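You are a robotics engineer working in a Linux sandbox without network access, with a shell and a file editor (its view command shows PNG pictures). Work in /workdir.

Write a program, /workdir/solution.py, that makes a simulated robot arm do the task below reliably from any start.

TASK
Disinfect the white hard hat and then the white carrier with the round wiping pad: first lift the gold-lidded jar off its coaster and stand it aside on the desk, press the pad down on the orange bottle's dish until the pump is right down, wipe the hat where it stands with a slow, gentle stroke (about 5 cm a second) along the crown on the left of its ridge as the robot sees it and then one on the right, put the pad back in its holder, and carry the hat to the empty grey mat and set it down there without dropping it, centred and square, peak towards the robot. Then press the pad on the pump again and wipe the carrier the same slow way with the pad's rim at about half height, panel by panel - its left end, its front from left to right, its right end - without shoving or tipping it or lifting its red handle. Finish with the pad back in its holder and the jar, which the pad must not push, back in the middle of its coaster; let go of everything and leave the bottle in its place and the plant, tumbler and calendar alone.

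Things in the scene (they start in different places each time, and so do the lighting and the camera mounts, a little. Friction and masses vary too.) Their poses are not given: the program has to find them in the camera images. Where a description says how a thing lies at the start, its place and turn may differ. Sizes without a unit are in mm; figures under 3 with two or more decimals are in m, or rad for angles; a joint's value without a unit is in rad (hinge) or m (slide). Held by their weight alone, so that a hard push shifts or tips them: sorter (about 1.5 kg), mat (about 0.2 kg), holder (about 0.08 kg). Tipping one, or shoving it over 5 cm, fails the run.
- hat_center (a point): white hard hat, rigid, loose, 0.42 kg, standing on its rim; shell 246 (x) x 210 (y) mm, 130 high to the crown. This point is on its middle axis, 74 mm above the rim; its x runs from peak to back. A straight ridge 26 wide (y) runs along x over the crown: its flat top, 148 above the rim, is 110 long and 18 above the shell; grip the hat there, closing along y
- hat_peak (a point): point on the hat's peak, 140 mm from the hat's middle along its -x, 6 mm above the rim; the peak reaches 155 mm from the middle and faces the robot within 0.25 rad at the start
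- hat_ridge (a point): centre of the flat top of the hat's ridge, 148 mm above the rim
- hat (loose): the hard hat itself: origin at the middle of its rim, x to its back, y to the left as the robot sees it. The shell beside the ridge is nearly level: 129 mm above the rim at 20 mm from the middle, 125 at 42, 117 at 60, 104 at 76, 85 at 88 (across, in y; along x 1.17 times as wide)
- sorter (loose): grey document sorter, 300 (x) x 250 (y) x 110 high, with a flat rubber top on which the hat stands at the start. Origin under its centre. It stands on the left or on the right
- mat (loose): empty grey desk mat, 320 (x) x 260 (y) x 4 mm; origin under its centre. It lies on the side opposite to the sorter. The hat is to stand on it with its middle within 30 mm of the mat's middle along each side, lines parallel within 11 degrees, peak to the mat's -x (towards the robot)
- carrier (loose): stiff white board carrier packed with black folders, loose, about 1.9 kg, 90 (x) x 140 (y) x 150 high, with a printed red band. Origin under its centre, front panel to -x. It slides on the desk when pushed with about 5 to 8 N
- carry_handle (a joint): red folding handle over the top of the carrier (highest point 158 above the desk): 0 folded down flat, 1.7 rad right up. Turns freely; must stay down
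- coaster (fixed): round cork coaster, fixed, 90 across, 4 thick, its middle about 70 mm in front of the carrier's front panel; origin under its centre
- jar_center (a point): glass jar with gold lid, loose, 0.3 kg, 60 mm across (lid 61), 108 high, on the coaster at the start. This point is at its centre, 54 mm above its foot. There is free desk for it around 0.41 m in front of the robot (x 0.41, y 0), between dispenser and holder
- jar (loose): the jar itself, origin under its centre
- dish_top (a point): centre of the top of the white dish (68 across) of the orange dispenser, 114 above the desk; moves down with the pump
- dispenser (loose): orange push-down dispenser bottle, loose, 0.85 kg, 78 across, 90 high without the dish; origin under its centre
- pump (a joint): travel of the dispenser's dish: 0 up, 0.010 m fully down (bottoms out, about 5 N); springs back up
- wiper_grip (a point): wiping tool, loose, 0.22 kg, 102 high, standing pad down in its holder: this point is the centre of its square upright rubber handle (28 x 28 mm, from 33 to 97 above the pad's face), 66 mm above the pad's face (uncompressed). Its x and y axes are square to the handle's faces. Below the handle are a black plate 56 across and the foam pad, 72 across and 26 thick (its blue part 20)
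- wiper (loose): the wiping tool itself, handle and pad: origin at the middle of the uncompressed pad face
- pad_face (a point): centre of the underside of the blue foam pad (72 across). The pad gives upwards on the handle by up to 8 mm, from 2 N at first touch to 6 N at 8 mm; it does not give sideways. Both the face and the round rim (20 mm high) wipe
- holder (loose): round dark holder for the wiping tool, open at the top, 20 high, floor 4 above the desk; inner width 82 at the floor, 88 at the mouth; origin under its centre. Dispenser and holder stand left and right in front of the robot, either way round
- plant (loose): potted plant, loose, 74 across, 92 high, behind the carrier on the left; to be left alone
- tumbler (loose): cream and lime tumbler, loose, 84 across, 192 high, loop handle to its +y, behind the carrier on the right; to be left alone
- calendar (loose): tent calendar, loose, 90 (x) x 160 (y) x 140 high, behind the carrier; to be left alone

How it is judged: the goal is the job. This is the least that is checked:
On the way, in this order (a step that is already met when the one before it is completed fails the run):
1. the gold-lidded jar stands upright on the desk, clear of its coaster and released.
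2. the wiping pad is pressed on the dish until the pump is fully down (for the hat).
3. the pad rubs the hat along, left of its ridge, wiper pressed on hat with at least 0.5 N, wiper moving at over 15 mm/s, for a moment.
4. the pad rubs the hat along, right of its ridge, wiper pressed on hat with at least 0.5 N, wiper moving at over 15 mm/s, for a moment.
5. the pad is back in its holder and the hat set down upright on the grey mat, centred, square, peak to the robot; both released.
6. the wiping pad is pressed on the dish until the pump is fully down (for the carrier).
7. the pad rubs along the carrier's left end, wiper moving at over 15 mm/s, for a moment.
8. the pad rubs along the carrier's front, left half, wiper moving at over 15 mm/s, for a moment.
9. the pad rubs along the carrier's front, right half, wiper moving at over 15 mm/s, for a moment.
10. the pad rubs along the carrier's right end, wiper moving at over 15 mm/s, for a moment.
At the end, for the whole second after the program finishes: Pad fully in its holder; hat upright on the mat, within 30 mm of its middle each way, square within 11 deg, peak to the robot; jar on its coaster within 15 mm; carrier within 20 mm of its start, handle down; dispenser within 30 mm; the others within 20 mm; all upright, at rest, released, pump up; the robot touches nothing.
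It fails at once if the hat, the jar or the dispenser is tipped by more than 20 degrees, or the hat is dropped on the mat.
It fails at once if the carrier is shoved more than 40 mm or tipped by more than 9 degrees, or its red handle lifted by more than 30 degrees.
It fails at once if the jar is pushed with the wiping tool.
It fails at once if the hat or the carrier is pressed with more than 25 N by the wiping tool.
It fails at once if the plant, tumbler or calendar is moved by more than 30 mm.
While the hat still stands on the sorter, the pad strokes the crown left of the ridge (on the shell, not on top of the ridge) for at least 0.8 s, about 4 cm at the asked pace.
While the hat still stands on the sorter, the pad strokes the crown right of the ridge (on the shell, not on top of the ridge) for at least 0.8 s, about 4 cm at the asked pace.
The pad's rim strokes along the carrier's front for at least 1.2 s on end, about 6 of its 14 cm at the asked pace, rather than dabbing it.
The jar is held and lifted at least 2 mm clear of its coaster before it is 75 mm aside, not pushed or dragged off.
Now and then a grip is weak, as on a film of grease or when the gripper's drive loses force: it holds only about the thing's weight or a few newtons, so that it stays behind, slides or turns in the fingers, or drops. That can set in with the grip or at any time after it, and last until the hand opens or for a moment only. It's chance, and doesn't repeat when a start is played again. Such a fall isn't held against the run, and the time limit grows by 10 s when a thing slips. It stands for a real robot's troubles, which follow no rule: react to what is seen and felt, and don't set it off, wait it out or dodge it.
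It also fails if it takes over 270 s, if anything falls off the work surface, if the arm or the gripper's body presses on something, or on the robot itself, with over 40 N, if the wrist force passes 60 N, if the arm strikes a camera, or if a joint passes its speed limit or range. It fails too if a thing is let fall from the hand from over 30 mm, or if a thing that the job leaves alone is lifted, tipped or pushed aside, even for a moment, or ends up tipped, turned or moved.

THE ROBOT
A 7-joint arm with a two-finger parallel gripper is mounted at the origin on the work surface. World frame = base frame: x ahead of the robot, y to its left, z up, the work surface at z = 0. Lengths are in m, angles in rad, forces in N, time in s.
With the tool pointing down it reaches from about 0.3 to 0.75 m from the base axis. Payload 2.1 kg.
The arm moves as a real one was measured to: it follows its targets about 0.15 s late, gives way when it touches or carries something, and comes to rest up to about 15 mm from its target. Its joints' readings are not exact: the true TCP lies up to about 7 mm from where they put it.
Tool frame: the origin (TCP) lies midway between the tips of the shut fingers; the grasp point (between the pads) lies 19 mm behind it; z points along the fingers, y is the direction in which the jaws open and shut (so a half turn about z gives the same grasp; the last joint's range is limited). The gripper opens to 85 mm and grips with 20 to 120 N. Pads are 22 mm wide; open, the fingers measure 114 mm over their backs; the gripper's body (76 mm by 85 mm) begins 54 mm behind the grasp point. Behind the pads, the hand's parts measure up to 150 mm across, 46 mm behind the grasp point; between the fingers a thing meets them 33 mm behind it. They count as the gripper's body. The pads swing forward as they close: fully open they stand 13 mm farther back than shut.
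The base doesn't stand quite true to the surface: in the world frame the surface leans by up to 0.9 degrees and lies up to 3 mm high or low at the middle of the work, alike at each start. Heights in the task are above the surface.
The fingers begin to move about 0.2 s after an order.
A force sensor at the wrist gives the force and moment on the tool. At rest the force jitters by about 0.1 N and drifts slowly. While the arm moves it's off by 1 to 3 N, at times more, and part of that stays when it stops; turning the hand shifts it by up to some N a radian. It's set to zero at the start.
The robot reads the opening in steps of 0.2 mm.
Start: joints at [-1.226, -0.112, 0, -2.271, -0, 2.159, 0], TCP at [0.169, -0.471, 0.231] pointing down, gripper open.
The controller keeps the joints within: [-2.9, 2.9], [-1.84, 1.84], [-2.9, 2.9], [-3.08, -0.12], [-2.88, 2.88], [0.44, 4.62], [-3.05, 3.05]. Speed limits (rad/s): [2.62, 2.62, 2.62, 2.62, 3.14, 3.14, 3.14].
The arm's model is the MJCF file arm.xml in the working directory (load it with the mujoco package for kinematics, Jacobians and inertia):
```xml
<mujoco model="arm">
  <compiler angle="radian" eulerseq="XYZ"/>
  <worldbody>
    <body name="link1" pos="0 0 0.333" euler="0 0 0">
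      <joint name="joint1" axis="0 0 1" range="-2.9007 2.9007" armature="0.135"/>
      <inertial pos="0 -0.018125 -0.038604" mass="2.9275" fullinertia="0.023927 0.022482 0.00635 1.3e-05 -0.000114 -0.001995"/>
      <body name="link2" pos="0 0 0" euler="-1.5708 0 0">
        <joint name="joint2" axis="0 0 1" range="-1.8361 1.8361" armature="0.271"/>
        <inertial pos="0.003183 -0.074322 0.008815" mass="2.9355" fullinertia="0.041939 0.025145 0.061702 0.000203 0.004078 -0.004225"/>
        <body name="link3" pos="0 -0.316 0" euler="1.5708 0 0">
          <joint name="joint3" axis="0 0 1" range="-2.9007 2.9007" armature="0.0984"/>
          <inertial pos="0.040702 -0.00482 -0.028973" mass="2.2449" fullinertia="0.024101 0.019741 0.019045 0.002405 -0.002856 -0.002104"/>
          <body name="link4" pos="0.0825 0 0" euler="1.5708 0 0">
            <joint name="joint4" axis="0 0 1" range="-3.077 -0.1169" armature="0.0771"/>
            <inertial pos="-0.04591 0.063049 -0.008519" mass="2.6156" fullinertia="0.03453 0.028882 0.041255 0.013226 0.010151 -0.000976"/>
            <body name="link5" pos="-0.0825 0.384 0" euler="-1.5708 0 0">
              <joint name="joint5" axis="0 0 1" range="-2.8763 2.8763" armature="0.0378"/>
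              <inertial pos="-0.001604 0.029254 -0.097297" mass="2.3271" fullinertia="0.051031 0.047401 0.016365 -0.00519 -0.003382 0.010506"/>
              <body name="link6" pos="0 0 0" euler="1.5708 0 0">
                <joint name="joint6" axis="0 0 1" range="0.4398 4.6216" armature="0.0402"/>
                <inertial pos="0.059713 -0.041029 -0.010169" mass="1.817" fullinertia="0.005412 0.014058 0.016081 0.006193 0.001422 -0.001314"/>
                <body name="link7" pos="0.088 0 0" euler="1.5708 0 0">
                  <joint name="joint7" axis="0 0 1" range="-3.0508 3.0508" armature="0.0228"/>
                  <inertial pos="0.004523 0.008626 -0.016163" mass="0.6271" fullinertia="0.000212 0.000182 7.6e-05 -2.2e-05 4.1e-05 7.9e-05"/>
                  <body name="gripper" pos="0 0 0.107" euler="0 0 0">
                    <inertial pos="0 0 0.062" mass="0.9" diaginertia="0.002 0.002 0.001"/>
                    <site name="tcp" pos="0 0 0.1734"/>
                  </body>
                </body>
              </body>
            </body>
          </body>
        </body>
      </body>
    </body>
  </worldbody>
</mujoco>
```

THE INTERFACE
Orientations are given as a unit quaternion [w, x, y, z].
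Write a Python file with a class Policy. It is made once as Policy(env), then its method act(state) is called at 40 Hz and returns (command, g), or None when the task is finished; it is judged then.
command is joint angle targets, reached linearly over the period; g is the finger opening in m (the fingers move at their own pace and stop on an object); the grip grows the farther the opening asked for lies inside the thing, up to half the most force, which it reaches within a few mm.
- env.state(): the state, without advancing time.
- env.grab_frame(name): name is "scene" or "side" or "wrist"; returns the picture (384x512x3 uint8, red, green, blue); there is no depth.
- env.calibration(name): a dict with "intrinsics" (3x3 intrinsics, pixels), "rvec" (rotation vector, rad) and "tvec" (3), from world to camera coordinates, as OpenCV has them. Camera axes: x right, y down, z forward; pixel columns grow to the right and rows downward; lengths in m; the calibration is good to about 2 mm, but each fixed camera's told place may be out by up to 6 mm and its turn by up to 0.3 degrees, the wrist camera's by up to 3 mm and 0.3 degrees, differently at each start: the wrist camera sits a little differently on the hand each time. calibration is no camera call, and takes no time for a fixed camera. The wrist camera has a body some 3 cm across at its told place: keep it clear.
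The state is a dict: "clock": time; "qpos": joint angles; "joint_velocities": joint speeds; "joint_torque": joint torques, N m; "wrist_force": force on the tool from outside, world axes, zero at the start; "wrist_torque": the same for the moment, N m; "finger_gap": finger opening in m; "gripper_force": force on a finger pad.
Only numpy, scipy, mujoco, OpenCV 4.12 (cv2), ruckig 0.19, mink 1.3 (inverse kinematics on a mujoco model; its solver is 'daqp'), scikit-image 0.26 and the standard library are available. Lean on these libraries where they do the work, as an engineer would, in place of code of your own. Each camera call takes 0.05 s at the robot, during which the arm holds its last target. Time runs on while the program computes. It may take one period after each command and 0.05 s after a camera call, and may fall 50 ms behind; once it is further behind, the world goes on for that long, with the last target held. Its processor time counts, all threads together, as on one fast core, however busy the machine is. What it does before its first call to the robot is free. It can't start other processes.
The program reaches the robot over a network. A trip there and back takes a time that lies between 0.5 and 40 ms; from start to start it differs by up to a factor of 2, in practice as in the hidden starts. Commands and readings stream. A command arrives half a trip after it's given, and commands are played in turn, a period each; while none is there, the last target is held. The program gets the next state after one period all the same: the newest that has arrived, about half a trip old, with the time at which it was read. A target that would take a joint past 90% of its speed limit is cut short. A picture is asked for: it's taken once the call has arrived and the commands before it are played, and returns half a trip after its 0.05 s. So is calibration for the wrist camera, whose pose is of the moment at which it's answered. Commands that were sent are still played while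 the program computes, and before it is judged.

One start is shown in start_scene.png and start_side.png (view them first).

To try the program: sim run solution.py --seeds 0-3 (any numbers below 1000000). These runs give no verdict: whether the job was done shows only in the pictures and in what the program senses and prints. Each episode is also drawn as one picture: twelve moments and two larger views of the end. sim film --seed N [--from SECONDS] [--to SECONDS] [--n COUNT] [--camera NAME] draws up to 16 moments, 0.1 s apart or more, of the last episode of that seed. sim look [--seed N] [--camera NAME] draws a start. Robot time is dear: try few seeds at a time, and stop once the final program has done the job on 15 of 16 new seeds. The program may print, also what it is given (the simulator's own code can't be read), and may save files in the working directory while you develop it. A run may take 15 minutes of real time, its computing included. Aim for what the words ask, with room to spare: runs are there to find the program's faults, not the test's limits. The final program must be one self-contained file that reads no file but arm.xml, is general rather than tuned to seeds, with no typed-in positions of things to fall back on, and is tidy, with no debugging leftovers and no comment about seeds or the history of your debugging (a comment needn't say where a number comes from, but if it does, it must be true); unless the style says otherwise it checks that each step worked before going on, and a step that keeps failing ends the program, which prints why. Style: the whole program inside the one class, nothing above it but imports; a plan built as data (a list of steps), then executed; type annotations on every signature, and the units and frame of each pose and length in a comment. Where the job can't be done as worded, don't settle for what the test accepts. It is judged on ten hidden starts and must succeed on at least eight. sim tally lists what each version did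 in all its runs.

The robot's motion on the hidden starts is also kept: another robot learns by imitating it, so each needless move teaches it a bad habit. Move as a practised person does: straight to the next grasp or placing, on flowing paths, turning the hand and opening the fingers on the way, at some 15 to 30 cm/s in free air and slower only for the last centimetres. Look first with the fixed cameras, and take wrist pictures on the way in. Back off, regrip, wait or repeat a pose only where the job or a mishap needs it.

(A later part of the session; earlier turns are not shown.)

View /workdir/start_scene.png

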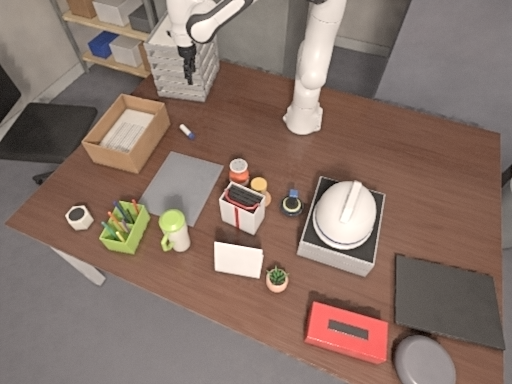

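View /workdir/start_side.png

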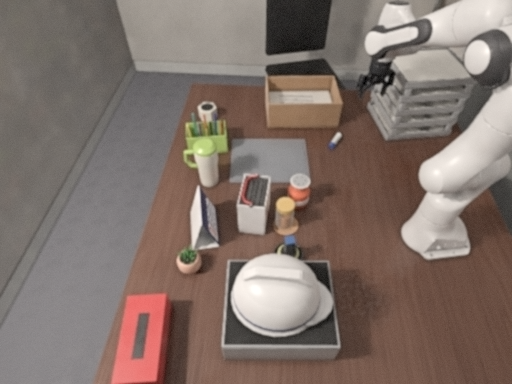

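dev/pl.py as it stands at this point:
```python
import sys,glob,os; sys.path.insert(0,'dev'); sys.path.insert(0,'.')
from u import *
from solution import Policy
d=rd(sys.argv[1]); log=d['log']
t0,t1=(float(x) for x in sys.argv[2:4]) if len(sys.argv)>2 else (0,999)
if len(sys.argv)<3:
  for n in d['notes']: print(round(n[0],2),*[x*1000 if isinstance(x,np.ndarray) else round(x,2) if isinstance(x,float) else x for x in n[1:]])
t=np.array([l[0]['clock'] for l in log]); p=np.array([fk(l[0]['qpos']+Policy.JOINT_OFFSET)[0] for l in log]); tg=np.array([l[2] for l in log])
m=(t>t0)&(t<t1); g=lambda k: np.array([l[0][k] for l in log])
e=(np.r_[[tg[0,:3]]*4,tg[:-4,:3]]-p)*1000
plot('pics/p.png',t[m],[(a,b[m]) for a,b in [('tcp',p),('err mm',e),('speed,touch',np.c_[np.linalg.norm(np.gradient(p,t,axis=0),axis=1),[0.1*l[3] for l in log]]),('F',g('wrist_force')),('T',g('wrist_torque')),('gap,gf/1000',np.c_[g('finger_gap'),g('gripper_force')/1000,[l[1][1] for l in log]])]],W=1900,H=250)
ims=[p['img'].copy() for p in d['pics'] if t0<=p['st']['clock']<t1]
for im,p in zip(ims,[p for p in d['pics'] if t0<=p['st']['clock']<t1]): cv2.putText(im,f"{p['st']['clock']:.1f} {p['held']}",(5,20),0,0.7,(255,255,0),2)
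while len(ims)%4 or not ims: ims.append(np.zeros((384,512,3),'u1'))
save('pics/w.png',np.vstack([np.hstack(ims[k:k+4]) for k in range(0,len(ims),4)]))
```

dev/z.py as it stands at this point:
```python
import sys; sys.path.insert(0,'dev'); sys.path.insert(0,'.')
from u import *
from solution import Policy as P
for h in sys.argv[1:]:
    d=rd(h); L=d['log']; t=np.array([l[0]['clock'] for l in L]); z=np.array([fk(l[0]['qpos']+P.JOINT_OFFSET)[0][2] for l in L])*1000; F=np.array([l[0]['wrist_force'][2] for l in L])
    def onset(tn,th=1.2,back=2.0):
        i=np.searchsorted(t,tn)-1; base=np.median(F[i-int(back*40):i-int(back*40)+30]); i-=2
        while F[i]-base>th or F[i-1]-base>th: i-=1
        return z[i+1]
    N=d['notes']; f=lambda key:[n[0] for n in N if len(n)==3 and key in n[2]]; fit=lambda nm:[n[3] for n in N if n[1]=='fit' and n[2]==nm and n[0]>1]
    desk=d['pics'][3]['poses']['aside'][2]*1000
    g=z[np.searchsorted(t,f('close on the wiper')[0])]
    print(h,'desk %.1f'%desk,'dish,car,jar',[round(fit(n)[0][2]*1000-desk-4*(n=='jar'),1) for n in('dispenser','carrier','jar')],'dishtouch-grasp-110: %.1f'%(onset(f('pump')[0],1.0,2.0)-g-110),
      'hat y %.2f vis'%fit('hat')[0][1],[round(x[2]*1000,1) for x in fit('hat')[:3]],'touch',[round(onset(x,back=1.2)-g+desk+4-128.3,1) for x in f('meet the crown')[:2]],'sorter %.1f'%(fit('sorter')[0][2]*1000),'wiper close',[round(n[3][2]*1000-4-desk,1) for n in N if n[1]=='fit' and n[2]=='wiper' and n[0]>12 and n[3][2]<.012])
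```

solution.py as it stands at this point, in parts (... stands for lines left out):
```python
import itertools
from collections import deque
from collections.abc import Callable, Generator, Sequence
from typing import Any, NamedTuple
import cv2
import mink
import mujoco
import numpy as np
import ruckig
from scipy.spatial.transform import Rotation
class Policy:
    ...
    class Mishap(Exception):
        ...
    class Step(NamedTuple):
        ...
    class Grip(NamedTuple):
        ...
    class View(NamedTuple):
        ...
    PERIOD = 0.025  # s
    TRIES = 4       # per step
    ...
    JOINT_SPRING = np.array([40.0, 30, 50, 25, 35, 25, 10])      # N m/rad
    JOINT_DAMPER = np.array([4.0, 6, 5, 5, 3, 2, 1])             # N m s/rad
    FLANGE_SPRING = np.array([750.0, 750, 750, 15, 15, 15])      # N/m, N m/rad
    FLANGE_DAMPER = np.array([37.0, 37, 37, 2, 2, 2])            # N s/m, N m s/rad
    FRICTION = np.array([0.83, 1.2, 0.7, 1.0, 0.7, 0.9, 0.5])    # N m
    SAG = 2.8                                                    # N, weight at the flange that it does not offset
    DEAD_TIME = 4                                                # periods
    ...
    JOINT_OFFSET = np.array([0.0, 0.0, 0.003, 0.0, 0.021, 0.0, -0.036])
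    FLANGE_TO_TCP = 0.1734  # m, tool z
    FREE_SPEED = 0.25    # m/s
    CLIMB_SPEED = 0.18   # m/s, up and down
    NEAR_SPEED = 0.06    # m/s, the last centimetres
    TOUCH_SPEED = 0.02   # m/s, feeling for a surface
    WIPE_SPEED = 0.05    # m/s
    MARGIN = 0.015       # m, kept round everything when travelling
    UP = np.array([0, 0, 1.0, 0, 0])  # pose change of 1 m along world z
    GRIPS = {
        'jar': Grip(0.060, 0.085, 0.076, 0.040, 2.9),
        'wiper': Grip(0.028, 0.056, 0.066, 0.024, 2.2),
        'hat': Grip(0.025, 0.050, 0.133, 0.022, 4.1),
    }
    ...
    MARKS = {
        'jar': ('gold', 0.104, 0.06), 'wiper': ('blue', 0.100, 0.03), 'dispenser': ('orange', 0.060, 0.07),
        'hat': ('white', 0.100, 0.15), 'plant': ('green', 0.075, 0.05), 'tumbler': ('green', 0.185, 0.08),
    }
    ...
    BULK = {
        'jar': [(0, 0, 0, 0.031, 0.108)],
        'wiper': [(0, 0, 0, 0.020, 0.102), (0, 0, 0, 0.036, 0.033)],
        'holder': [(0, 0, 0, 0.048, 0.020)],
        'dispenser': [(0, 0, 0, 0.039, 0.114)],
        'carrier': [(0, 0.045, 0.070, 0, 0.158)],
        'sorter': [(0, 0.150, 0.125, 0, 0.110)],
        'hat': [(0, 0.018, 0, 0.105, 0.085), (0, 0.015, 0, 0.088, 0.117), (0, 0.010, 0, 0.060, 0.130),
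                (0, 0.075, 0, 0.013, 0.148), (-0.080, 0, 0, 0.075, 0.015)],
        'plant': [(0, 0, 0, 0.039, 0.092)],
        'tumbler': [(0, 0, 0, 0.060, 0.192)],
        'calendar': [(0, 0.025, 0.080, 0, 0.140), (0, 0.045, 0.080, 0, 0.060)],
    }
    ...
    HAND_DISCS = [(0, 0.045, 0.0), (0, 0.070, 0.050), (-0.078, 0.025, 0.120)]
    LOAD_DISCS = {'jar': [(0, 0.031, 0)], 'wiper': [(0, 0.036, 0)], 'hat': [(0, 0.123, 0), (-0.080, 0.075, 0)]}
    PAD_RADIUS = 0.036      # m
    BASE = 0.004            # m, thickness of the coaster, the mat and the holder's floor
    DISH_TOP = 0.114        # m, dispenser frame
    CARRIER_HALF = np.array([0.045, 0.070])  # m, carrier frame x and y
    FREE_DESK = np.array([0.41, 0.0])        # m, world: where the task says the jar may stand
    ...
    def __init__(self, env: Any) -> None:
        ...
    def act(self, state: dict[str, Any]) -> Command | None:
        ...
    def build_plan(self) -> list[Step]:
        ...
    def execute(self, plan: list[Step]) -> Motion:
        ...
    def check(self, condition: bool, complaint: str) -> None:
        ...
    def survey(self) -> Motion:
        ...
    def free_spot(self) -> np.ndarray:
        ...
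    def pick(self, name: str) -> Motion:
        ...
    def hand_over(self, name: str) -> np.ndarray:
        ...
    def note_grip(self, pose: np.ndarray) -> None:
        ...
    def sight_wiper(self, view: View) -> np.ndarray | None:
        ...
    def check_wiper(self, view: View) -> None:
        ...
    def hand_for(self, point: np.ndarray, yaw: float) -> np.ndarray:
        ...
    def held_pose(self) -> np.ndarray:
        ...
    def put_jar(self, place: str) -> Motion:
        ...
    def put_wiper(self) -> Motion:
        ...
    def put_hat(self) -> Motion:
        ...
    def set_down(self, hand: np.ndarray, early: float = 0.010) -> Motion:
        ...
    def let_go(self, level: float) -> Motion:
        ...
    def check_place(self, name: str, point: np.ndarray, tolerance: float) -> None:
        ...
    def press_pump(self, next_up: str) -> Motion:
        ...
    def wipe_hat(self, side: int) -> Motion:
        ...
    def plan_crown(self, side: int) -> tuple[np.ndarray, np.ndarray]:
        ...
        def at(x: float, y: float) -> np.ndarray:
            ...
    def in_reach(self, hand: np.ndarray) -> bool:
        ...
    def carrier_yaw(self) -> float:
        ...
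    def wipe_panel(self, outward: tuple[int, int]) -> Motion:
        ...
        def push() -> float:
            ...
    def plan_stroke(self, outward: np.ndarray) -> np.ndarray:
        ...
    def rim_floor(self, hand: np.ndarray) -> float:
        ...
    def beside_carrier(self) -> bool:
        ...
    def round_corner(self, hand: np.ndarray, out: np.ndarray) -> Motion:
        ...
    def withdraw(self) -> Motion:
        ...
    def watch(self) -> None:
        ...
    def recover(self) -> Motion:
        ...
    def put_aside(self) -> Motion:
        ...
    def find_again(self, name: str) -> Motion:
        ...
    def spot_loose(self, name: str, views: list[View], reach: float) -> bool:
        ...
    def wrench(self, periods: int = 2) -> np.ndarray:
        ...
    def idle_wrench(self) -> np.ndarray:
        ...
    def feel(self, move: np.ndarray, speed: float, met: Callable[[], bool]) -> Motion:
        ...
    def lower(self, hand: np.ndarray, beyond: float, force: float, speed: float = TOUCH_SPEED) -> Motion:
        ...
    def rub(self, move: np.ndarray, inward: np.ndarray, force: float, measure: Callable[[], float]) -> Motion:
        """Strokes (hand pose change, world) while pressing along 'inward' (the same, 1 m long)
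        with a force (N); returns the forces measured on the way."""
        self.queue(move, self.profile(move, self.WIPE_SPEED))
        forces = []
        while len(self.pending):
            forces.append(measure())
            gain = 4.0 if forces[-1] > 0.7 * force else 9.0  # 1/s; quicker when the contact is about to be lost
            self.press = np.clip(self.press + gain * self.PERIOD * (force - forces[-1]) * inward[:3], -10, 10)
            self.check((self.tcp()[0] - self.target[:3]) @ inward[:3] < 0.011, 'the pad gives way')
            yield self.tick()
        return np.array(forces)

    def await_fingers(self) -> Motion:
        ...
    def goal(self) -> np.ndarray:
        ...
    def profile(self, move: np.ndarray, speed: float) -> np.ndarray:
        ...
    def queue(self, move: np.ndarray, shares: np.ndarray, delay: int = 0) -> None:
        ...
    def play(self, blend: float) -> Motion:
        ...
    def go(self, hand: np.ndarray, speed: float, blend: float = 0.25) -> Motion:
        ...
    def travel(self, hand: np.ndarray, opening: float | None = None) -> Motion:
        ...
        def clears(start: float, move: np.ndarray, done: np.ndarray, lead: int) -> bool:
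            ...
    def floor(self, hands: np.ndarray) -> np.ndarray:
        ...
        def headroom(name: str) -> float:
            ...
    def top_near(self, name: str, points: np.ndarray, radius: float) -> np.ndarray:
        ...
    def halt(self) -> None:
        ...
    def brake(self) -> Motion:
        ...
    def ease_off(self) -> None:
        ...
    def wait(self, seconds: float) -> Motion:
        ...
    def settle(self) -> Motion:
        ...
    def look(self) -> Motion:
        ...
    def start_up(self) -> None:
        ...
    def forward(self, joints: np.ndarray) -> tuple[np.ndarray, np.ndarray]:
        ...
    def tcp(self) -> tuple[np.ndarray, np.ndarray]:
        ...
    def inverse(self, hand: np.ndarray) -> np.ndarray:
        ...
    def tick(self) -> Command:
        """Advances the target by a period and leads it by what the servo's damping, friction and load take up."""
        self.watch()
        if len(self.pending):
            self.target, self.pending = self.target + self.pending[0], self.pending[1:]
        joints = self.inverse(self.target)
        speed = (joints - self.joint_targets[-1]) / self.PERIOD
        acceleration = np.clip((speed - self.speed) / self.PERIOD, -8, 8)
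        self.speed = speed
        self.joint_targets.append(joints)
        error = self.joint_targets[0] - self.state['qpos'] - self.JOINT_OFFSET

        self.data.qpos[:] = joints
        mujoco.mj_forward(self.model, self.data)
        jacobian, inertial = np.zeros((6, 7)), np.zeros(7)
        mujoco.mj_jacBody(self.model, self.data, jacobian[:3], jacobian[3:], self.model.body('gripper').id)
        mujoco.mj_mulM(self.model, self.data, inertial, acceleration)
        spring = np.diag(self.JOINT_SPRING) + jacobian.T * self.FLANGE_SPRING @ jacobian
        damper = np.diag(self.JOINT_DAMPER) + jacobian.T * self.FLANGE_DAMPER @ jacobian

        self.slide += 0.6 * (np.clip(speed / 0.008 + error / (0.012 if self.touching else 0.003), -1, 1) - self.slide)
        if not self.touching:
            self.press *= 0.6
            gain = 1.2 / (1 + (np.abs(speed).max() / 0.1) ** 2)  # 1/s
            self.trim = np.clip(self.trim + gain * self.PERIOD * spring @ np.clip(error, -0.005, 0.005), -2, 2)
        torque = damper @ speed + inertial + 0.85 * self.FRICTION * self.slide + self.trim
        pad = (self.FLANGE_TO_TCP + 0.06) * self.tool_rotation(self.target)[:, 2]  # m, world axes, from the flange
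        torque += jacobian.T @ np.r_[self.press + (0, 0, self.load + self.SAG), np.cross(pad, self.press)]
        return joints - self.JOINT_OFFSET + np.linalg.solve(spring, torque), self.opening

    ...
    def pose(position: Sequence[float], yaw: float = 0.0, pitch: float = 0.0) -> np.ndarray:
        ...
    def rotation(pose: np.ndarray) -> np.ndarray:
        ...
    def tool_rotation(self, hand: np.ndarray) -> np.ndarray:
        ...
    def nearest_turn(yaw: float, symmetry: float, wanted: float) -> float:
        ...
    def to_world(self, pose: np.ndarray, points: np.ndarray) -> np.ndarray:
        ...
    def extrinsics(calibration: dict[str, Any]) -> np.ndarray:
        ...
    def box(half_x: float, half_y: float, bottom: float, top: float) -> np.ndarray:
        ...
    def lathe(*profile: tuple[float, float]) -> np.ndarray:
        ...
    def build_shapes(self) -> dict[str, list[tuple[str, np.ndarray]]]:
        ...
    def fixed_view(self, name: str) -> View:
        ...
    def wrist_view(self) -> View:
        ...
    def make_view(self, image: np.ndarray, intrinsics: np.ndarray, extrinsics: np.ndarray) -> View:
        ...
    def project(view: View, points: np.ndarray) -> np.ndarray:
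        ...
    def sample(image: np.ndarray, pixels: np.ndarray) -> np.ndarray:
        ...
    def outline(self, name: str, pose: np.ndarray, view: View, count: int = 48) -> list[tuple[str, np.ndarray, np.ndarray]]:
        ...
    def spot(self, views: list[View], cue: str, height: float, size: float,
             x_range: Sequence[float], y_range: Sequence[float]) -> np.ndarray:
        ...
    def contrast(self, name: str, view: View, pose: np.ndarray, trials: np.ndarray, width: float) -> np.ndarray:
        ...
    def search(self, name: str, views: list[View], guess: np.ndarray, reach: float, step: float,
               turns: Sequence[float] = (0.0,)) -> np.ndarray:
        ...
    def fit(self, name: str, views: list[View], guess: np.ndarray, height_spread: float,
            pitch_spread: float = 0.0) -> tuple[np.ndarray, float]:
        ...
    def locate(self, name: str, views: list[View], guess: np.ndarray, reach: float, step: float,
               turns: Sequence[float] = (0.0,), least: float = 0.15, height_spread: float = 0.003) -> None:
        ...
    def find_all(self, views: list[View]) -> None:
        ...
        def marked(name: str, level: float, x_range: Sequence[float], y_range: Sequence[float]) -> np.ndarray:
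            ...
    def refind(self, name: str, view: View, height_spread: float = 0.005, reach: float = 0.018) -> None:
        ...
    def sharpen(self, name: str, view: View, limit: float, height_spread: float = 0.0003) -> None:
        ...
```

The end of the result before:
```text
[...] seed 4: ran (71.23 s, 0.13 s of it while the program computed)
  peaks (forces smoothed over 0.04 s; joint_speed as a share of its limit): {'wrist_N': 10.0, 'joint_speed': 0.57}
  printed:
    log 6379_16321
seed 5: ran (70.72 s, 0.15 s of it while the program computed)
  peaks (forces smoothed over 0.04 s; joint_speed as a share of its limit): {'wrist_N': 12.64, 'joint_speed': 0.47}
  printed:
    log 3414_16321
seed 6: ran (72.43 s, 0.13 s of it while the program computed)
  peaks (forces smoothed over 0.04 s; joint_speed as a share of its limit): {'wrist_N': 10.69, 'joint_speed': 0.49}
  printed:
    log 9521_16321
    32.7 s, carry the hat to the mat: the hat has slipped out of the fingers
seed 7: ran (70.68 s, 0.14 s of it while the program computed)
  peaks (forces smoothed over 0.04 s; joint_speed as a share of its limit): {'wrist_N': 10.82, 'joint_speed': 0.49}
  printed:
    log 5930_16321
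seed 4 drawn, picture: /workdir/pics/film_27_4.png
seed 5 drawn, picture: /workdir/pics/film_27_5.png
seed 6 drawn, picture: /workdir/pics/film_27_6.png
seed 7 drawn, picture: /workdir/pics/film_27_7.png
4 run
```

```bash
cd /workdir; python dev/pl.py 9521 28 42; cp pics/p.png pics/p1.png; python dev/pl.py 6379 >/dev/null; python dev/z.py 6379 3414 9521 5930 | sed 's/np.float64//g'
```

View /workdir/pics/p1.png

View /workdir/pics/p.png

View /workdir/pics/film_27_6.png

```text
6379 desk -3.4 dish,car,jar [(-4.5), (5.2), (-0.7)] dishtouch-grasp-110: 5.0 hat y 0.38 vis [(111.5), (111.3), (-0.1)] touch [(111.9), (109.7)] sorter 0.7 wiper close [(1.7), (1.5)]
3414 desk -0.5 dish,car,jar [(1.3), (4.0), (-5.3)] dishtouch-grasp-110: 2.4 hat y -0.36 vis [(108.2), (107.8), (6.1)] touch [(102.7), (99.1)] sorter -1.5 wiper close [(-3.0), (-2.3)]
9521 desk 2.8 dish,car,jar [(-0.9), (3.8), (-2.8)] dishtouch-grasp-110: -1.0 hat y 0.31 vis [(114.7), (114.5), (115.1)] touch [(109.7), (105.8)] sorter 3.6 wiper close [(0.8), (0.8)]
5930 desk 1.6 dish,car,jar [(1.0), (3.0), (-3.9)] dishtouch-grasp-110: 1.8 hat y -0.37 vis [(110.9), (109.5), (14.4)] touch [(109.2), (105.9)] sorter -0.2 wiper close [(-0.9), (-1.4)]
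```

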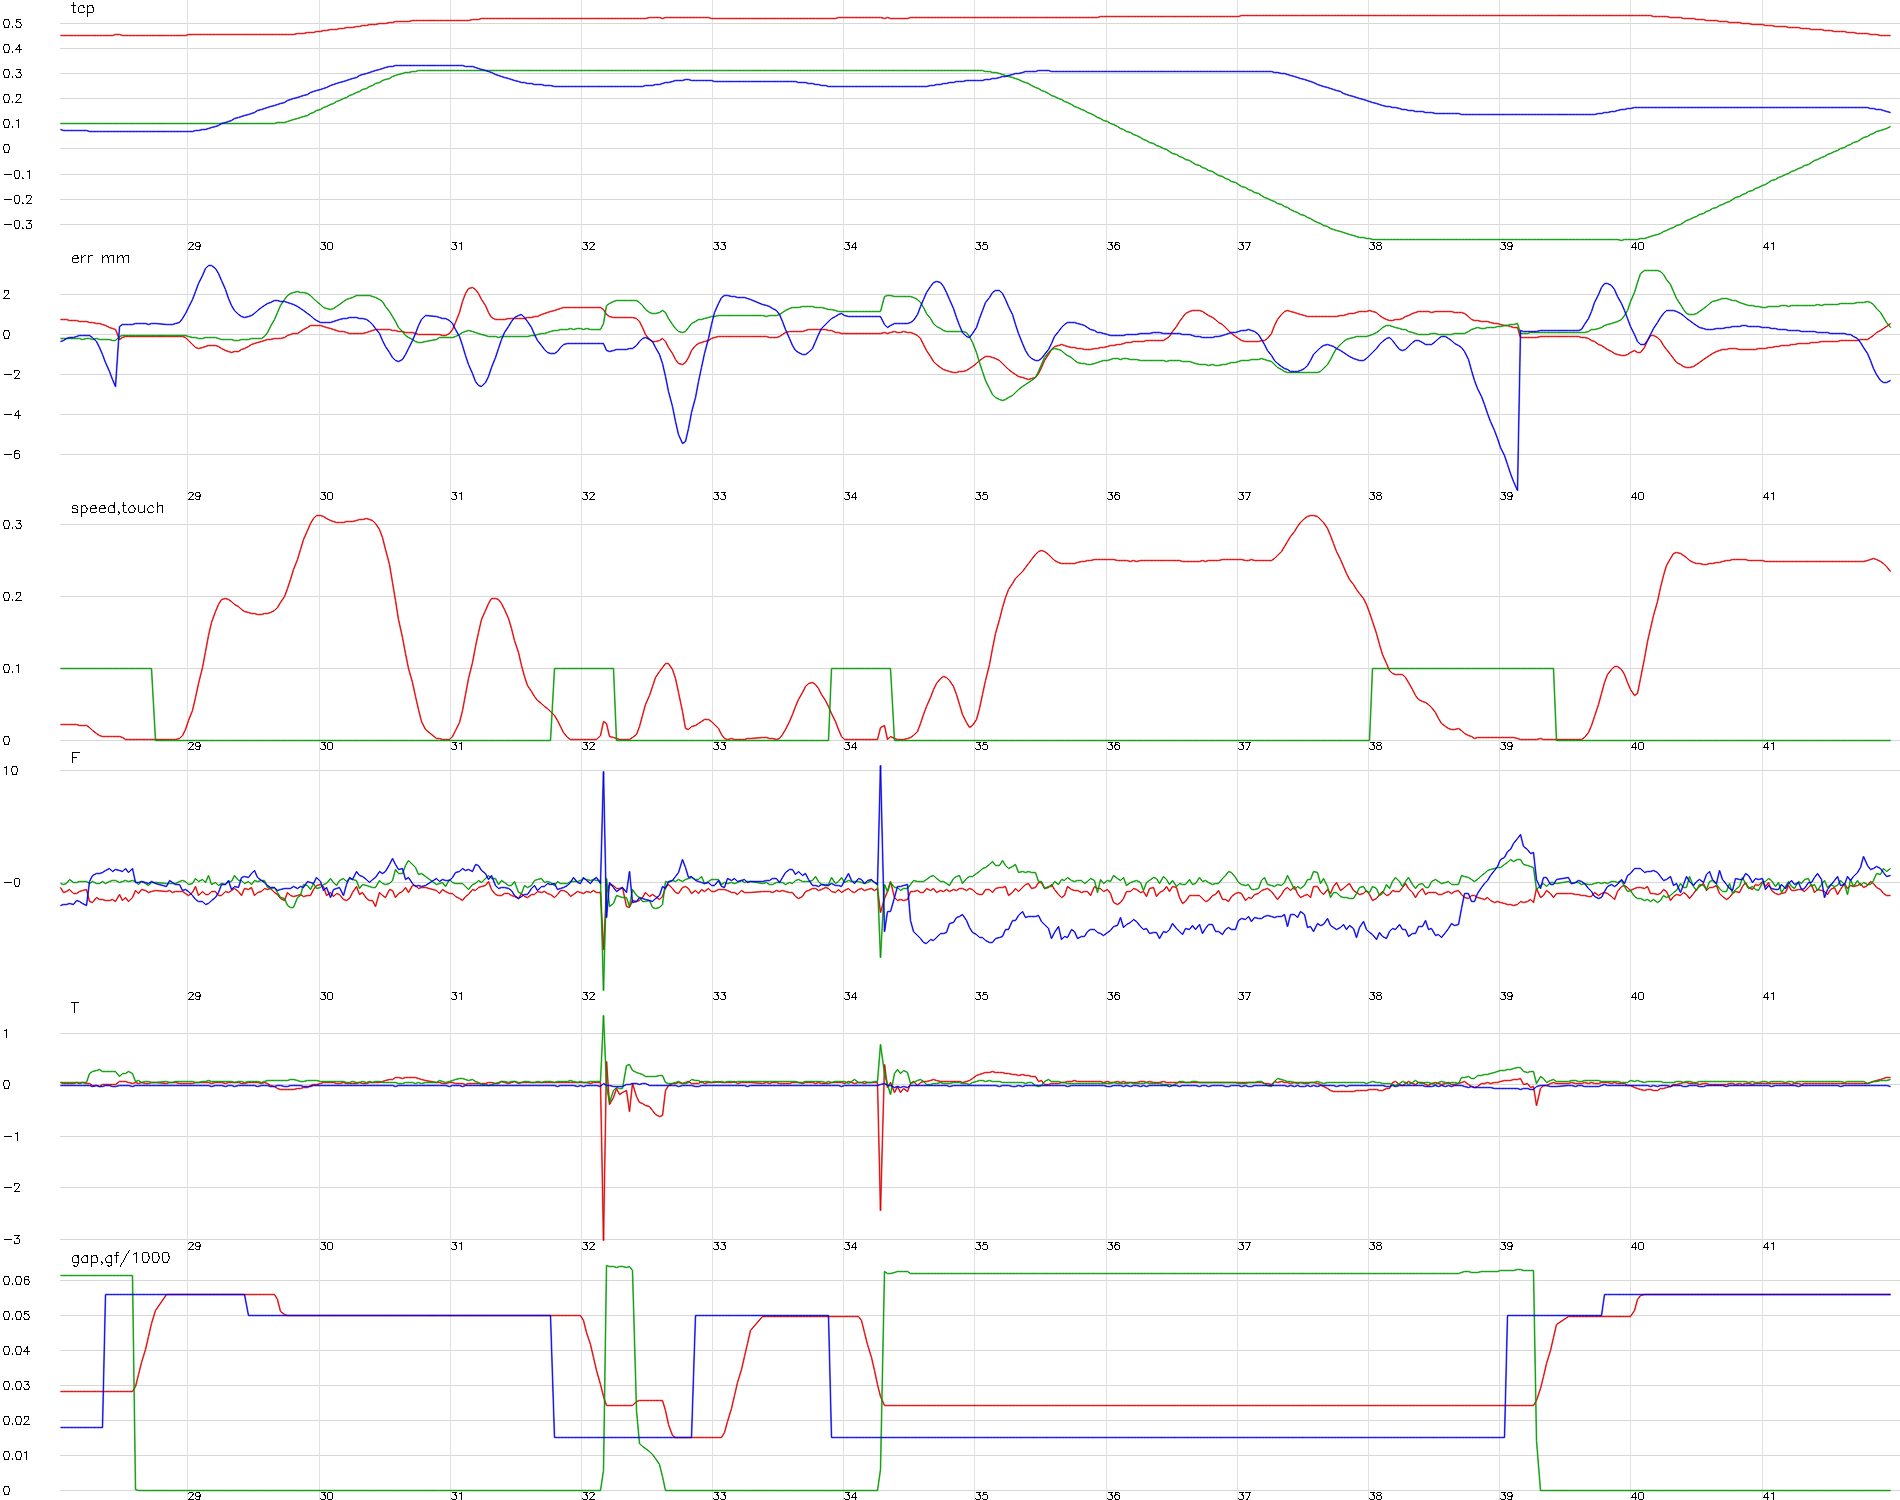

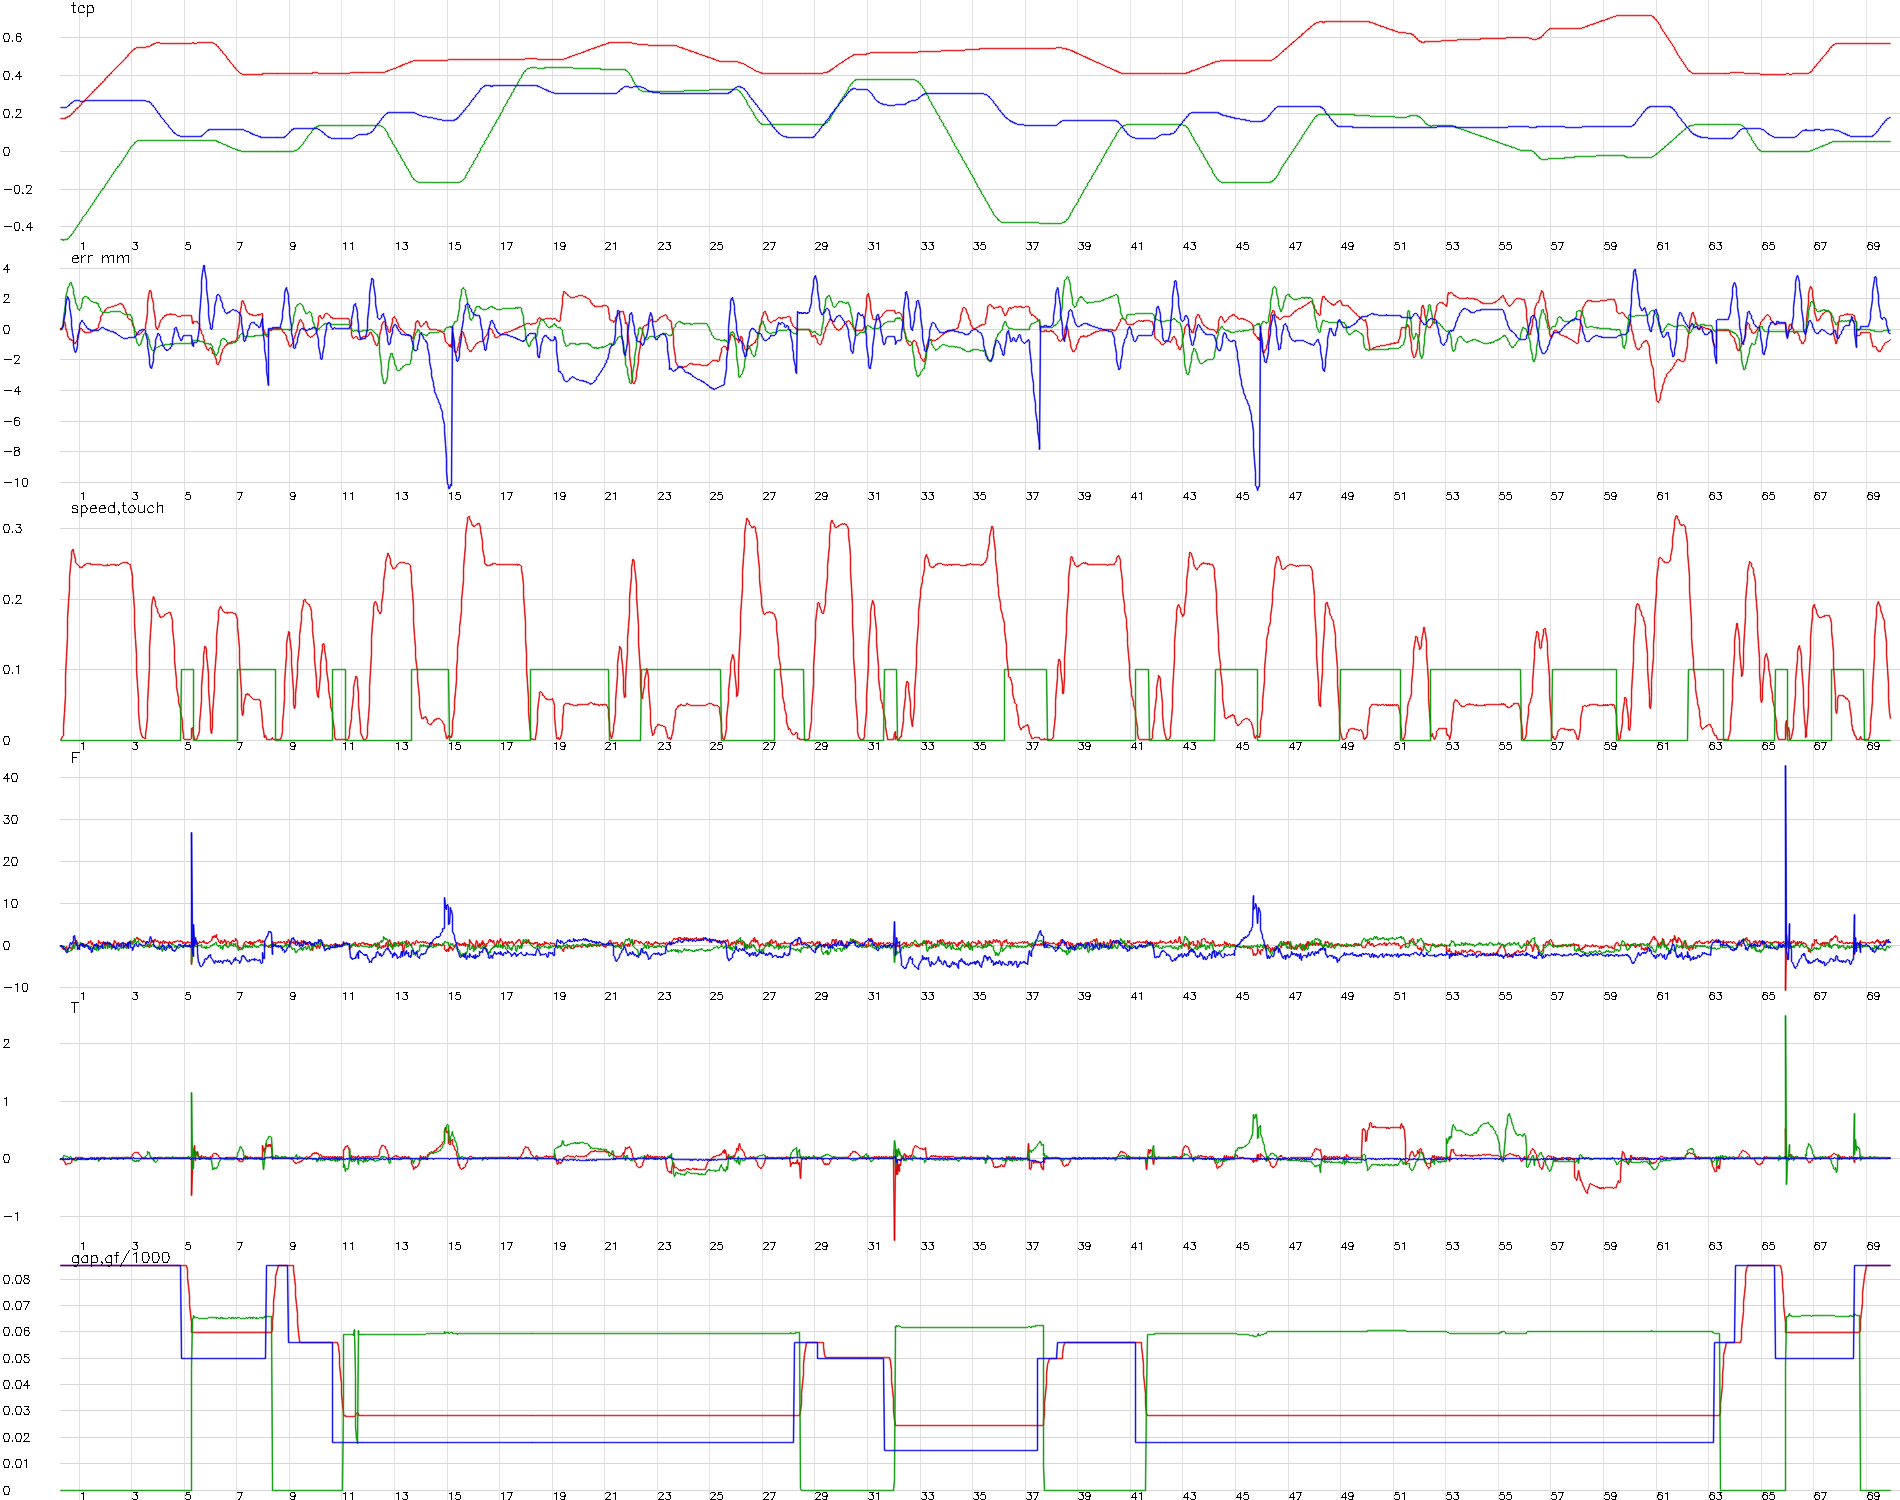

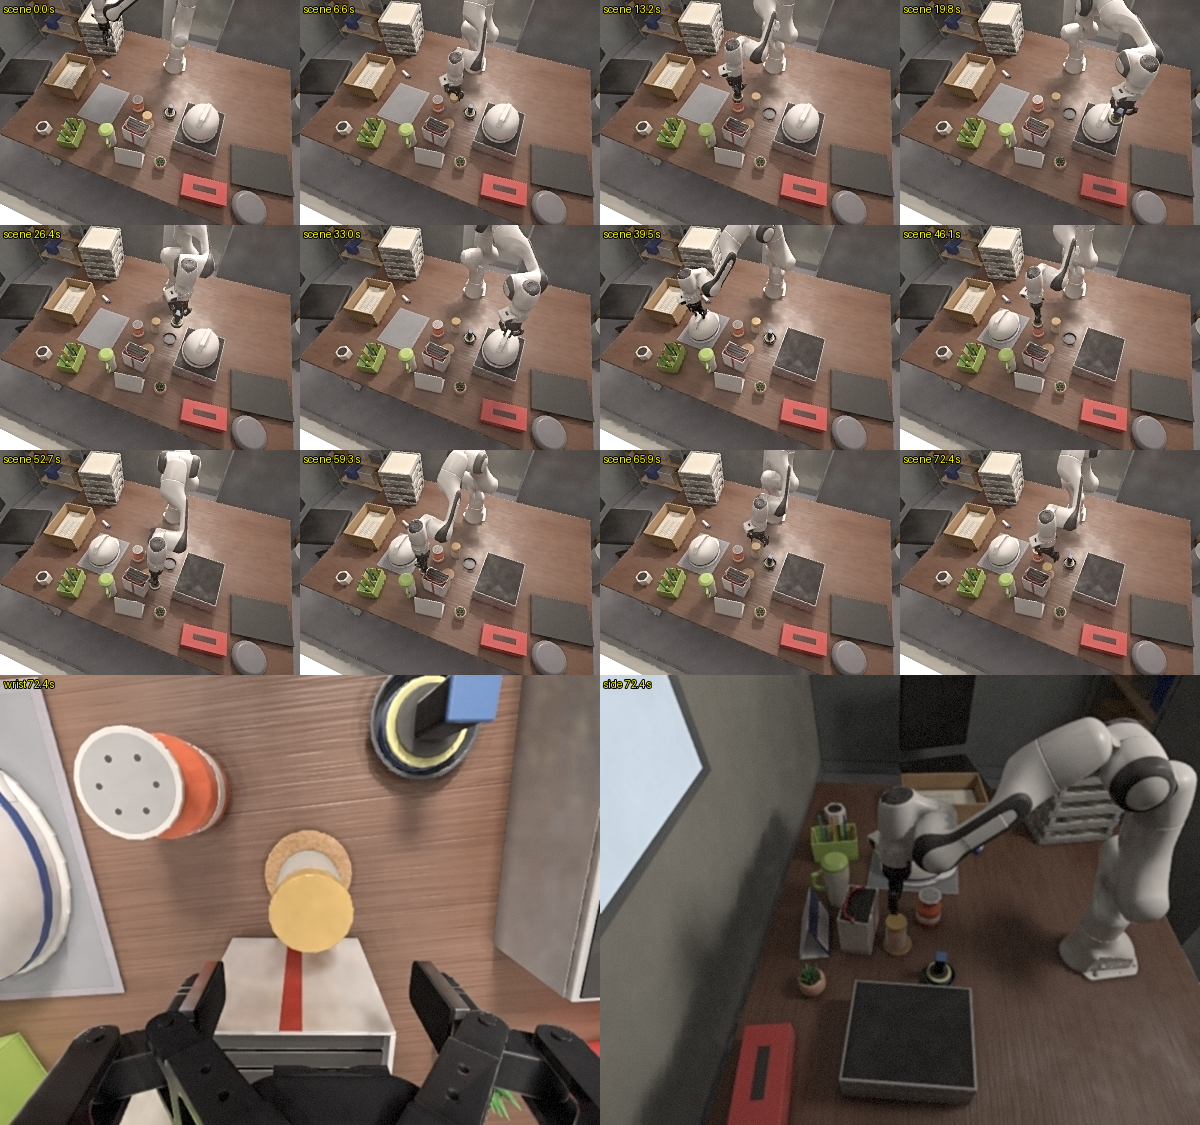

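```bash
cd /workdir; cp solution.py dev/v2.py; sed -i 's/speed \/ 0.008 + error \/ (0.012 if/speed \/ self.VS + error \/ (self.ES if/; s/0.85 \* self.FRICTION/self.FC * self.FRICTION/; s/gain = 4.0 if forces\[-1\] > 0.7 \* force else 9.0/gain = self.G if forces[-1] > 0.7 * force else self.G2/; s/^    TRIES = 4 /    VS=.008;ES=.012;FC=.85;G=4;G2=9\n    TRIES = 4 /' solution.py
sed -i 's/f=np.array(r)\[6:\]@o; out+=.*/f=np.array(r)[10:-4]@o; out+=[-f.min(),f.max()]/' dev/lsim2.py
OMP_NUM_THREADS=1 python dev/lsim2.py "[dict(F=2.2,VS=v,FC=c,G=g,G2=g2,ES=e) for v in (.008,.003,.001) for c in (.85,1.0) for g,g2 in ((4,9),(2,9),(5.5,5.5)) for e in (.012,)]"
```

```text
{'F': 2.2, 'VS': 0.008, 'FC': 0.85, 'G': 4, 'G2': 9, 'ES': 0.012} mean [-1.84  2.19 -0.4   3.42 -1.76  2.91] max [-1.7   2.38 -0.    4.23 -0.94  3.07]
{'F': 2.2, 'VS': 0.008, 'FC': 0.85, 'G': 2, 'G2': 9, 'ES': 0.012} mean [-1.83  2.2  -0.73  3.52 -1.7   2.9 ] max [-1.61  2.44 -0.    4.67 -0.94  3.06]
{'F': 2.2, 'VS': 0.008, 'FC': 0.85, 'G': 5.5, 'G2': 5.5, 'ES': 0.012} mean [-1.65  2.19 -0.35  3.07 -1.52  2.35] max [-1.47  2.33 -0.    3.95 -0.83  2.5 ]
{'F': 2.2, 'VS': 0.008, 'FC': 1.0, 'G': 4, 'G2': 9, 'ES': 0.012} mean [-1.58  2.21 -0.76  3.08 -1.7   3.14] max [-1.33  2.37 -0.09  3.39 -0.79  3.33]
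{'F': 2.2, 'VS': 0.008, 'FC': 1.0, 'G': 2, 'G2': 9, 'ES': 0.012} mean [-1.59  2.1  -0.99  3.15 -1.65  3.13] max [-1.39  2.3  -0.33  3.7  -0.77  3.32]
{'F': 2.2, 'VS': 0.008, 'FC': 1.0, 'G': 5.5, 'G2': 5.5, 'ES': 0.012} mean [-1.38  2.18 -0.65  2.84 -1.41  2.36] max [-1.12  2.3  -0.05  3.   -0.65  2.54]
{'F': 2.2, 'VS': 0.003, 'FC': 0.85, 'G': 4, 'G2': 9, 'ES': 0.012} mean [-1.64  2.34 -0.89  3.38 -1.8   2.82] max [-1.53  2.47 -0.3   4.03 -1.49  2.96]
{'F': 2.2, 'VS': 0.003, 'FC': 0.85, 'G': 2, 'G2': 9, 'ES': 0.012} mean [-1.68  2.28 -1.19  3.37 -1.73  2.8 ] max [-1.57  2.4  -0.22  4.14 -1.47  2.94]
{'F': 2.2, 'VS': 0.003, 'FC': 0.85, 'G': 5.5, 'G2': 5.5, 'ES': 0.012} mean [-1.48  2.21 -0.83  2.9  -1.53  2.29] max [-1.36  2.34 -0.    3.81 -1.38  2.44]
{'F': 2.2, 'VS': 0.003, 'FC': 1.0, 'G': 4, 'G2': 9, 'ES': 0.012} mean [-1.33  2.41 -1.09  3.25 -1.86  2.93] max [-1.21  2.52 -0.49  4.08 -1.45  3.13]
{'F': 2.2, 'VS': 0.003, 'FC': 1.0, 'G': 2, 'G2': 9, 'ES': 0.012} mean [-1.39  2.35 -1.32  3.23 -1.78  2.91] max [-1.29  2.47 -0.49  4.1  -1.42  3.1 ]
{'F': 2.2, 'VS': 0.003, 'FC': 1.0, 'G': 5.5, 'G2': 5.5, 'ES': 0.012} mean [-1.17  2.19 -0.94  2.99 -1.57  2.3 ] max [-1.01  2.33 -0.17  3.62 -1.37  2.5 ]
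{'F': 2.2, 'VS': 0.001, 'FC': 0.85, 'G': 4, 'G2': 9, 'ES': 0.012} mean [-1.67  2.44 -1.28  2.99 -1.78  2.72] max [-1.62  2.57 -0.38  3.16 -1.53  2.85]
{'F': 2.2, 'VS': 0.001, 'FC': 0.85, 'G': 2, 'G2': 9, 'ES': 0.012} mean [-1.71  2.38 -1.37  2.97 -1.72  2.7 ] max [-1.63  2.51 -0.23  3.23 -1.52  2.82]
{'F': 2.2, 'VS': 0.001, 'FC': 0.85, 'G': 5.5, 'G2': 5.5, 'ES': 0.012} mean [-1.5   2.22 -1.23  2.52 -1.51  2.26] max [-1.41  2.34 -0.47  2.89 -1.36  2.41]
{'F': 2.2, 'VS': 0.001, 'FC': 1.0, 'G': 4, 'G2': 9, 'ES': 0.012} mean [-1.37  2.49 -1.53  2.82 -1.86  2.8 ] max [-1.24  2.62 -0.58  3.28 -1.61  2.89]
{'F': 2.2, 'VS': 0.001, 'FC': 1.0, 'G': 2, 'G2': 9, 'ES': 0.012} mean [-1.41  2.44 -1.61  2.82 -1.78  2.78] max [-1.31  2.6  -0.46  3.31 -1.57  2.87]
{'F': 2.2, 'VS': 0.001, 'FC': 1.0, 'G': 5.5, 'G2': 5.5, 'ES': 0.012} mean [-1.22  2.19 -1.4   2.54 -1.56  2.25] max [-1.05  2.32 -0.63  2.79 -1.43  2.41]
```

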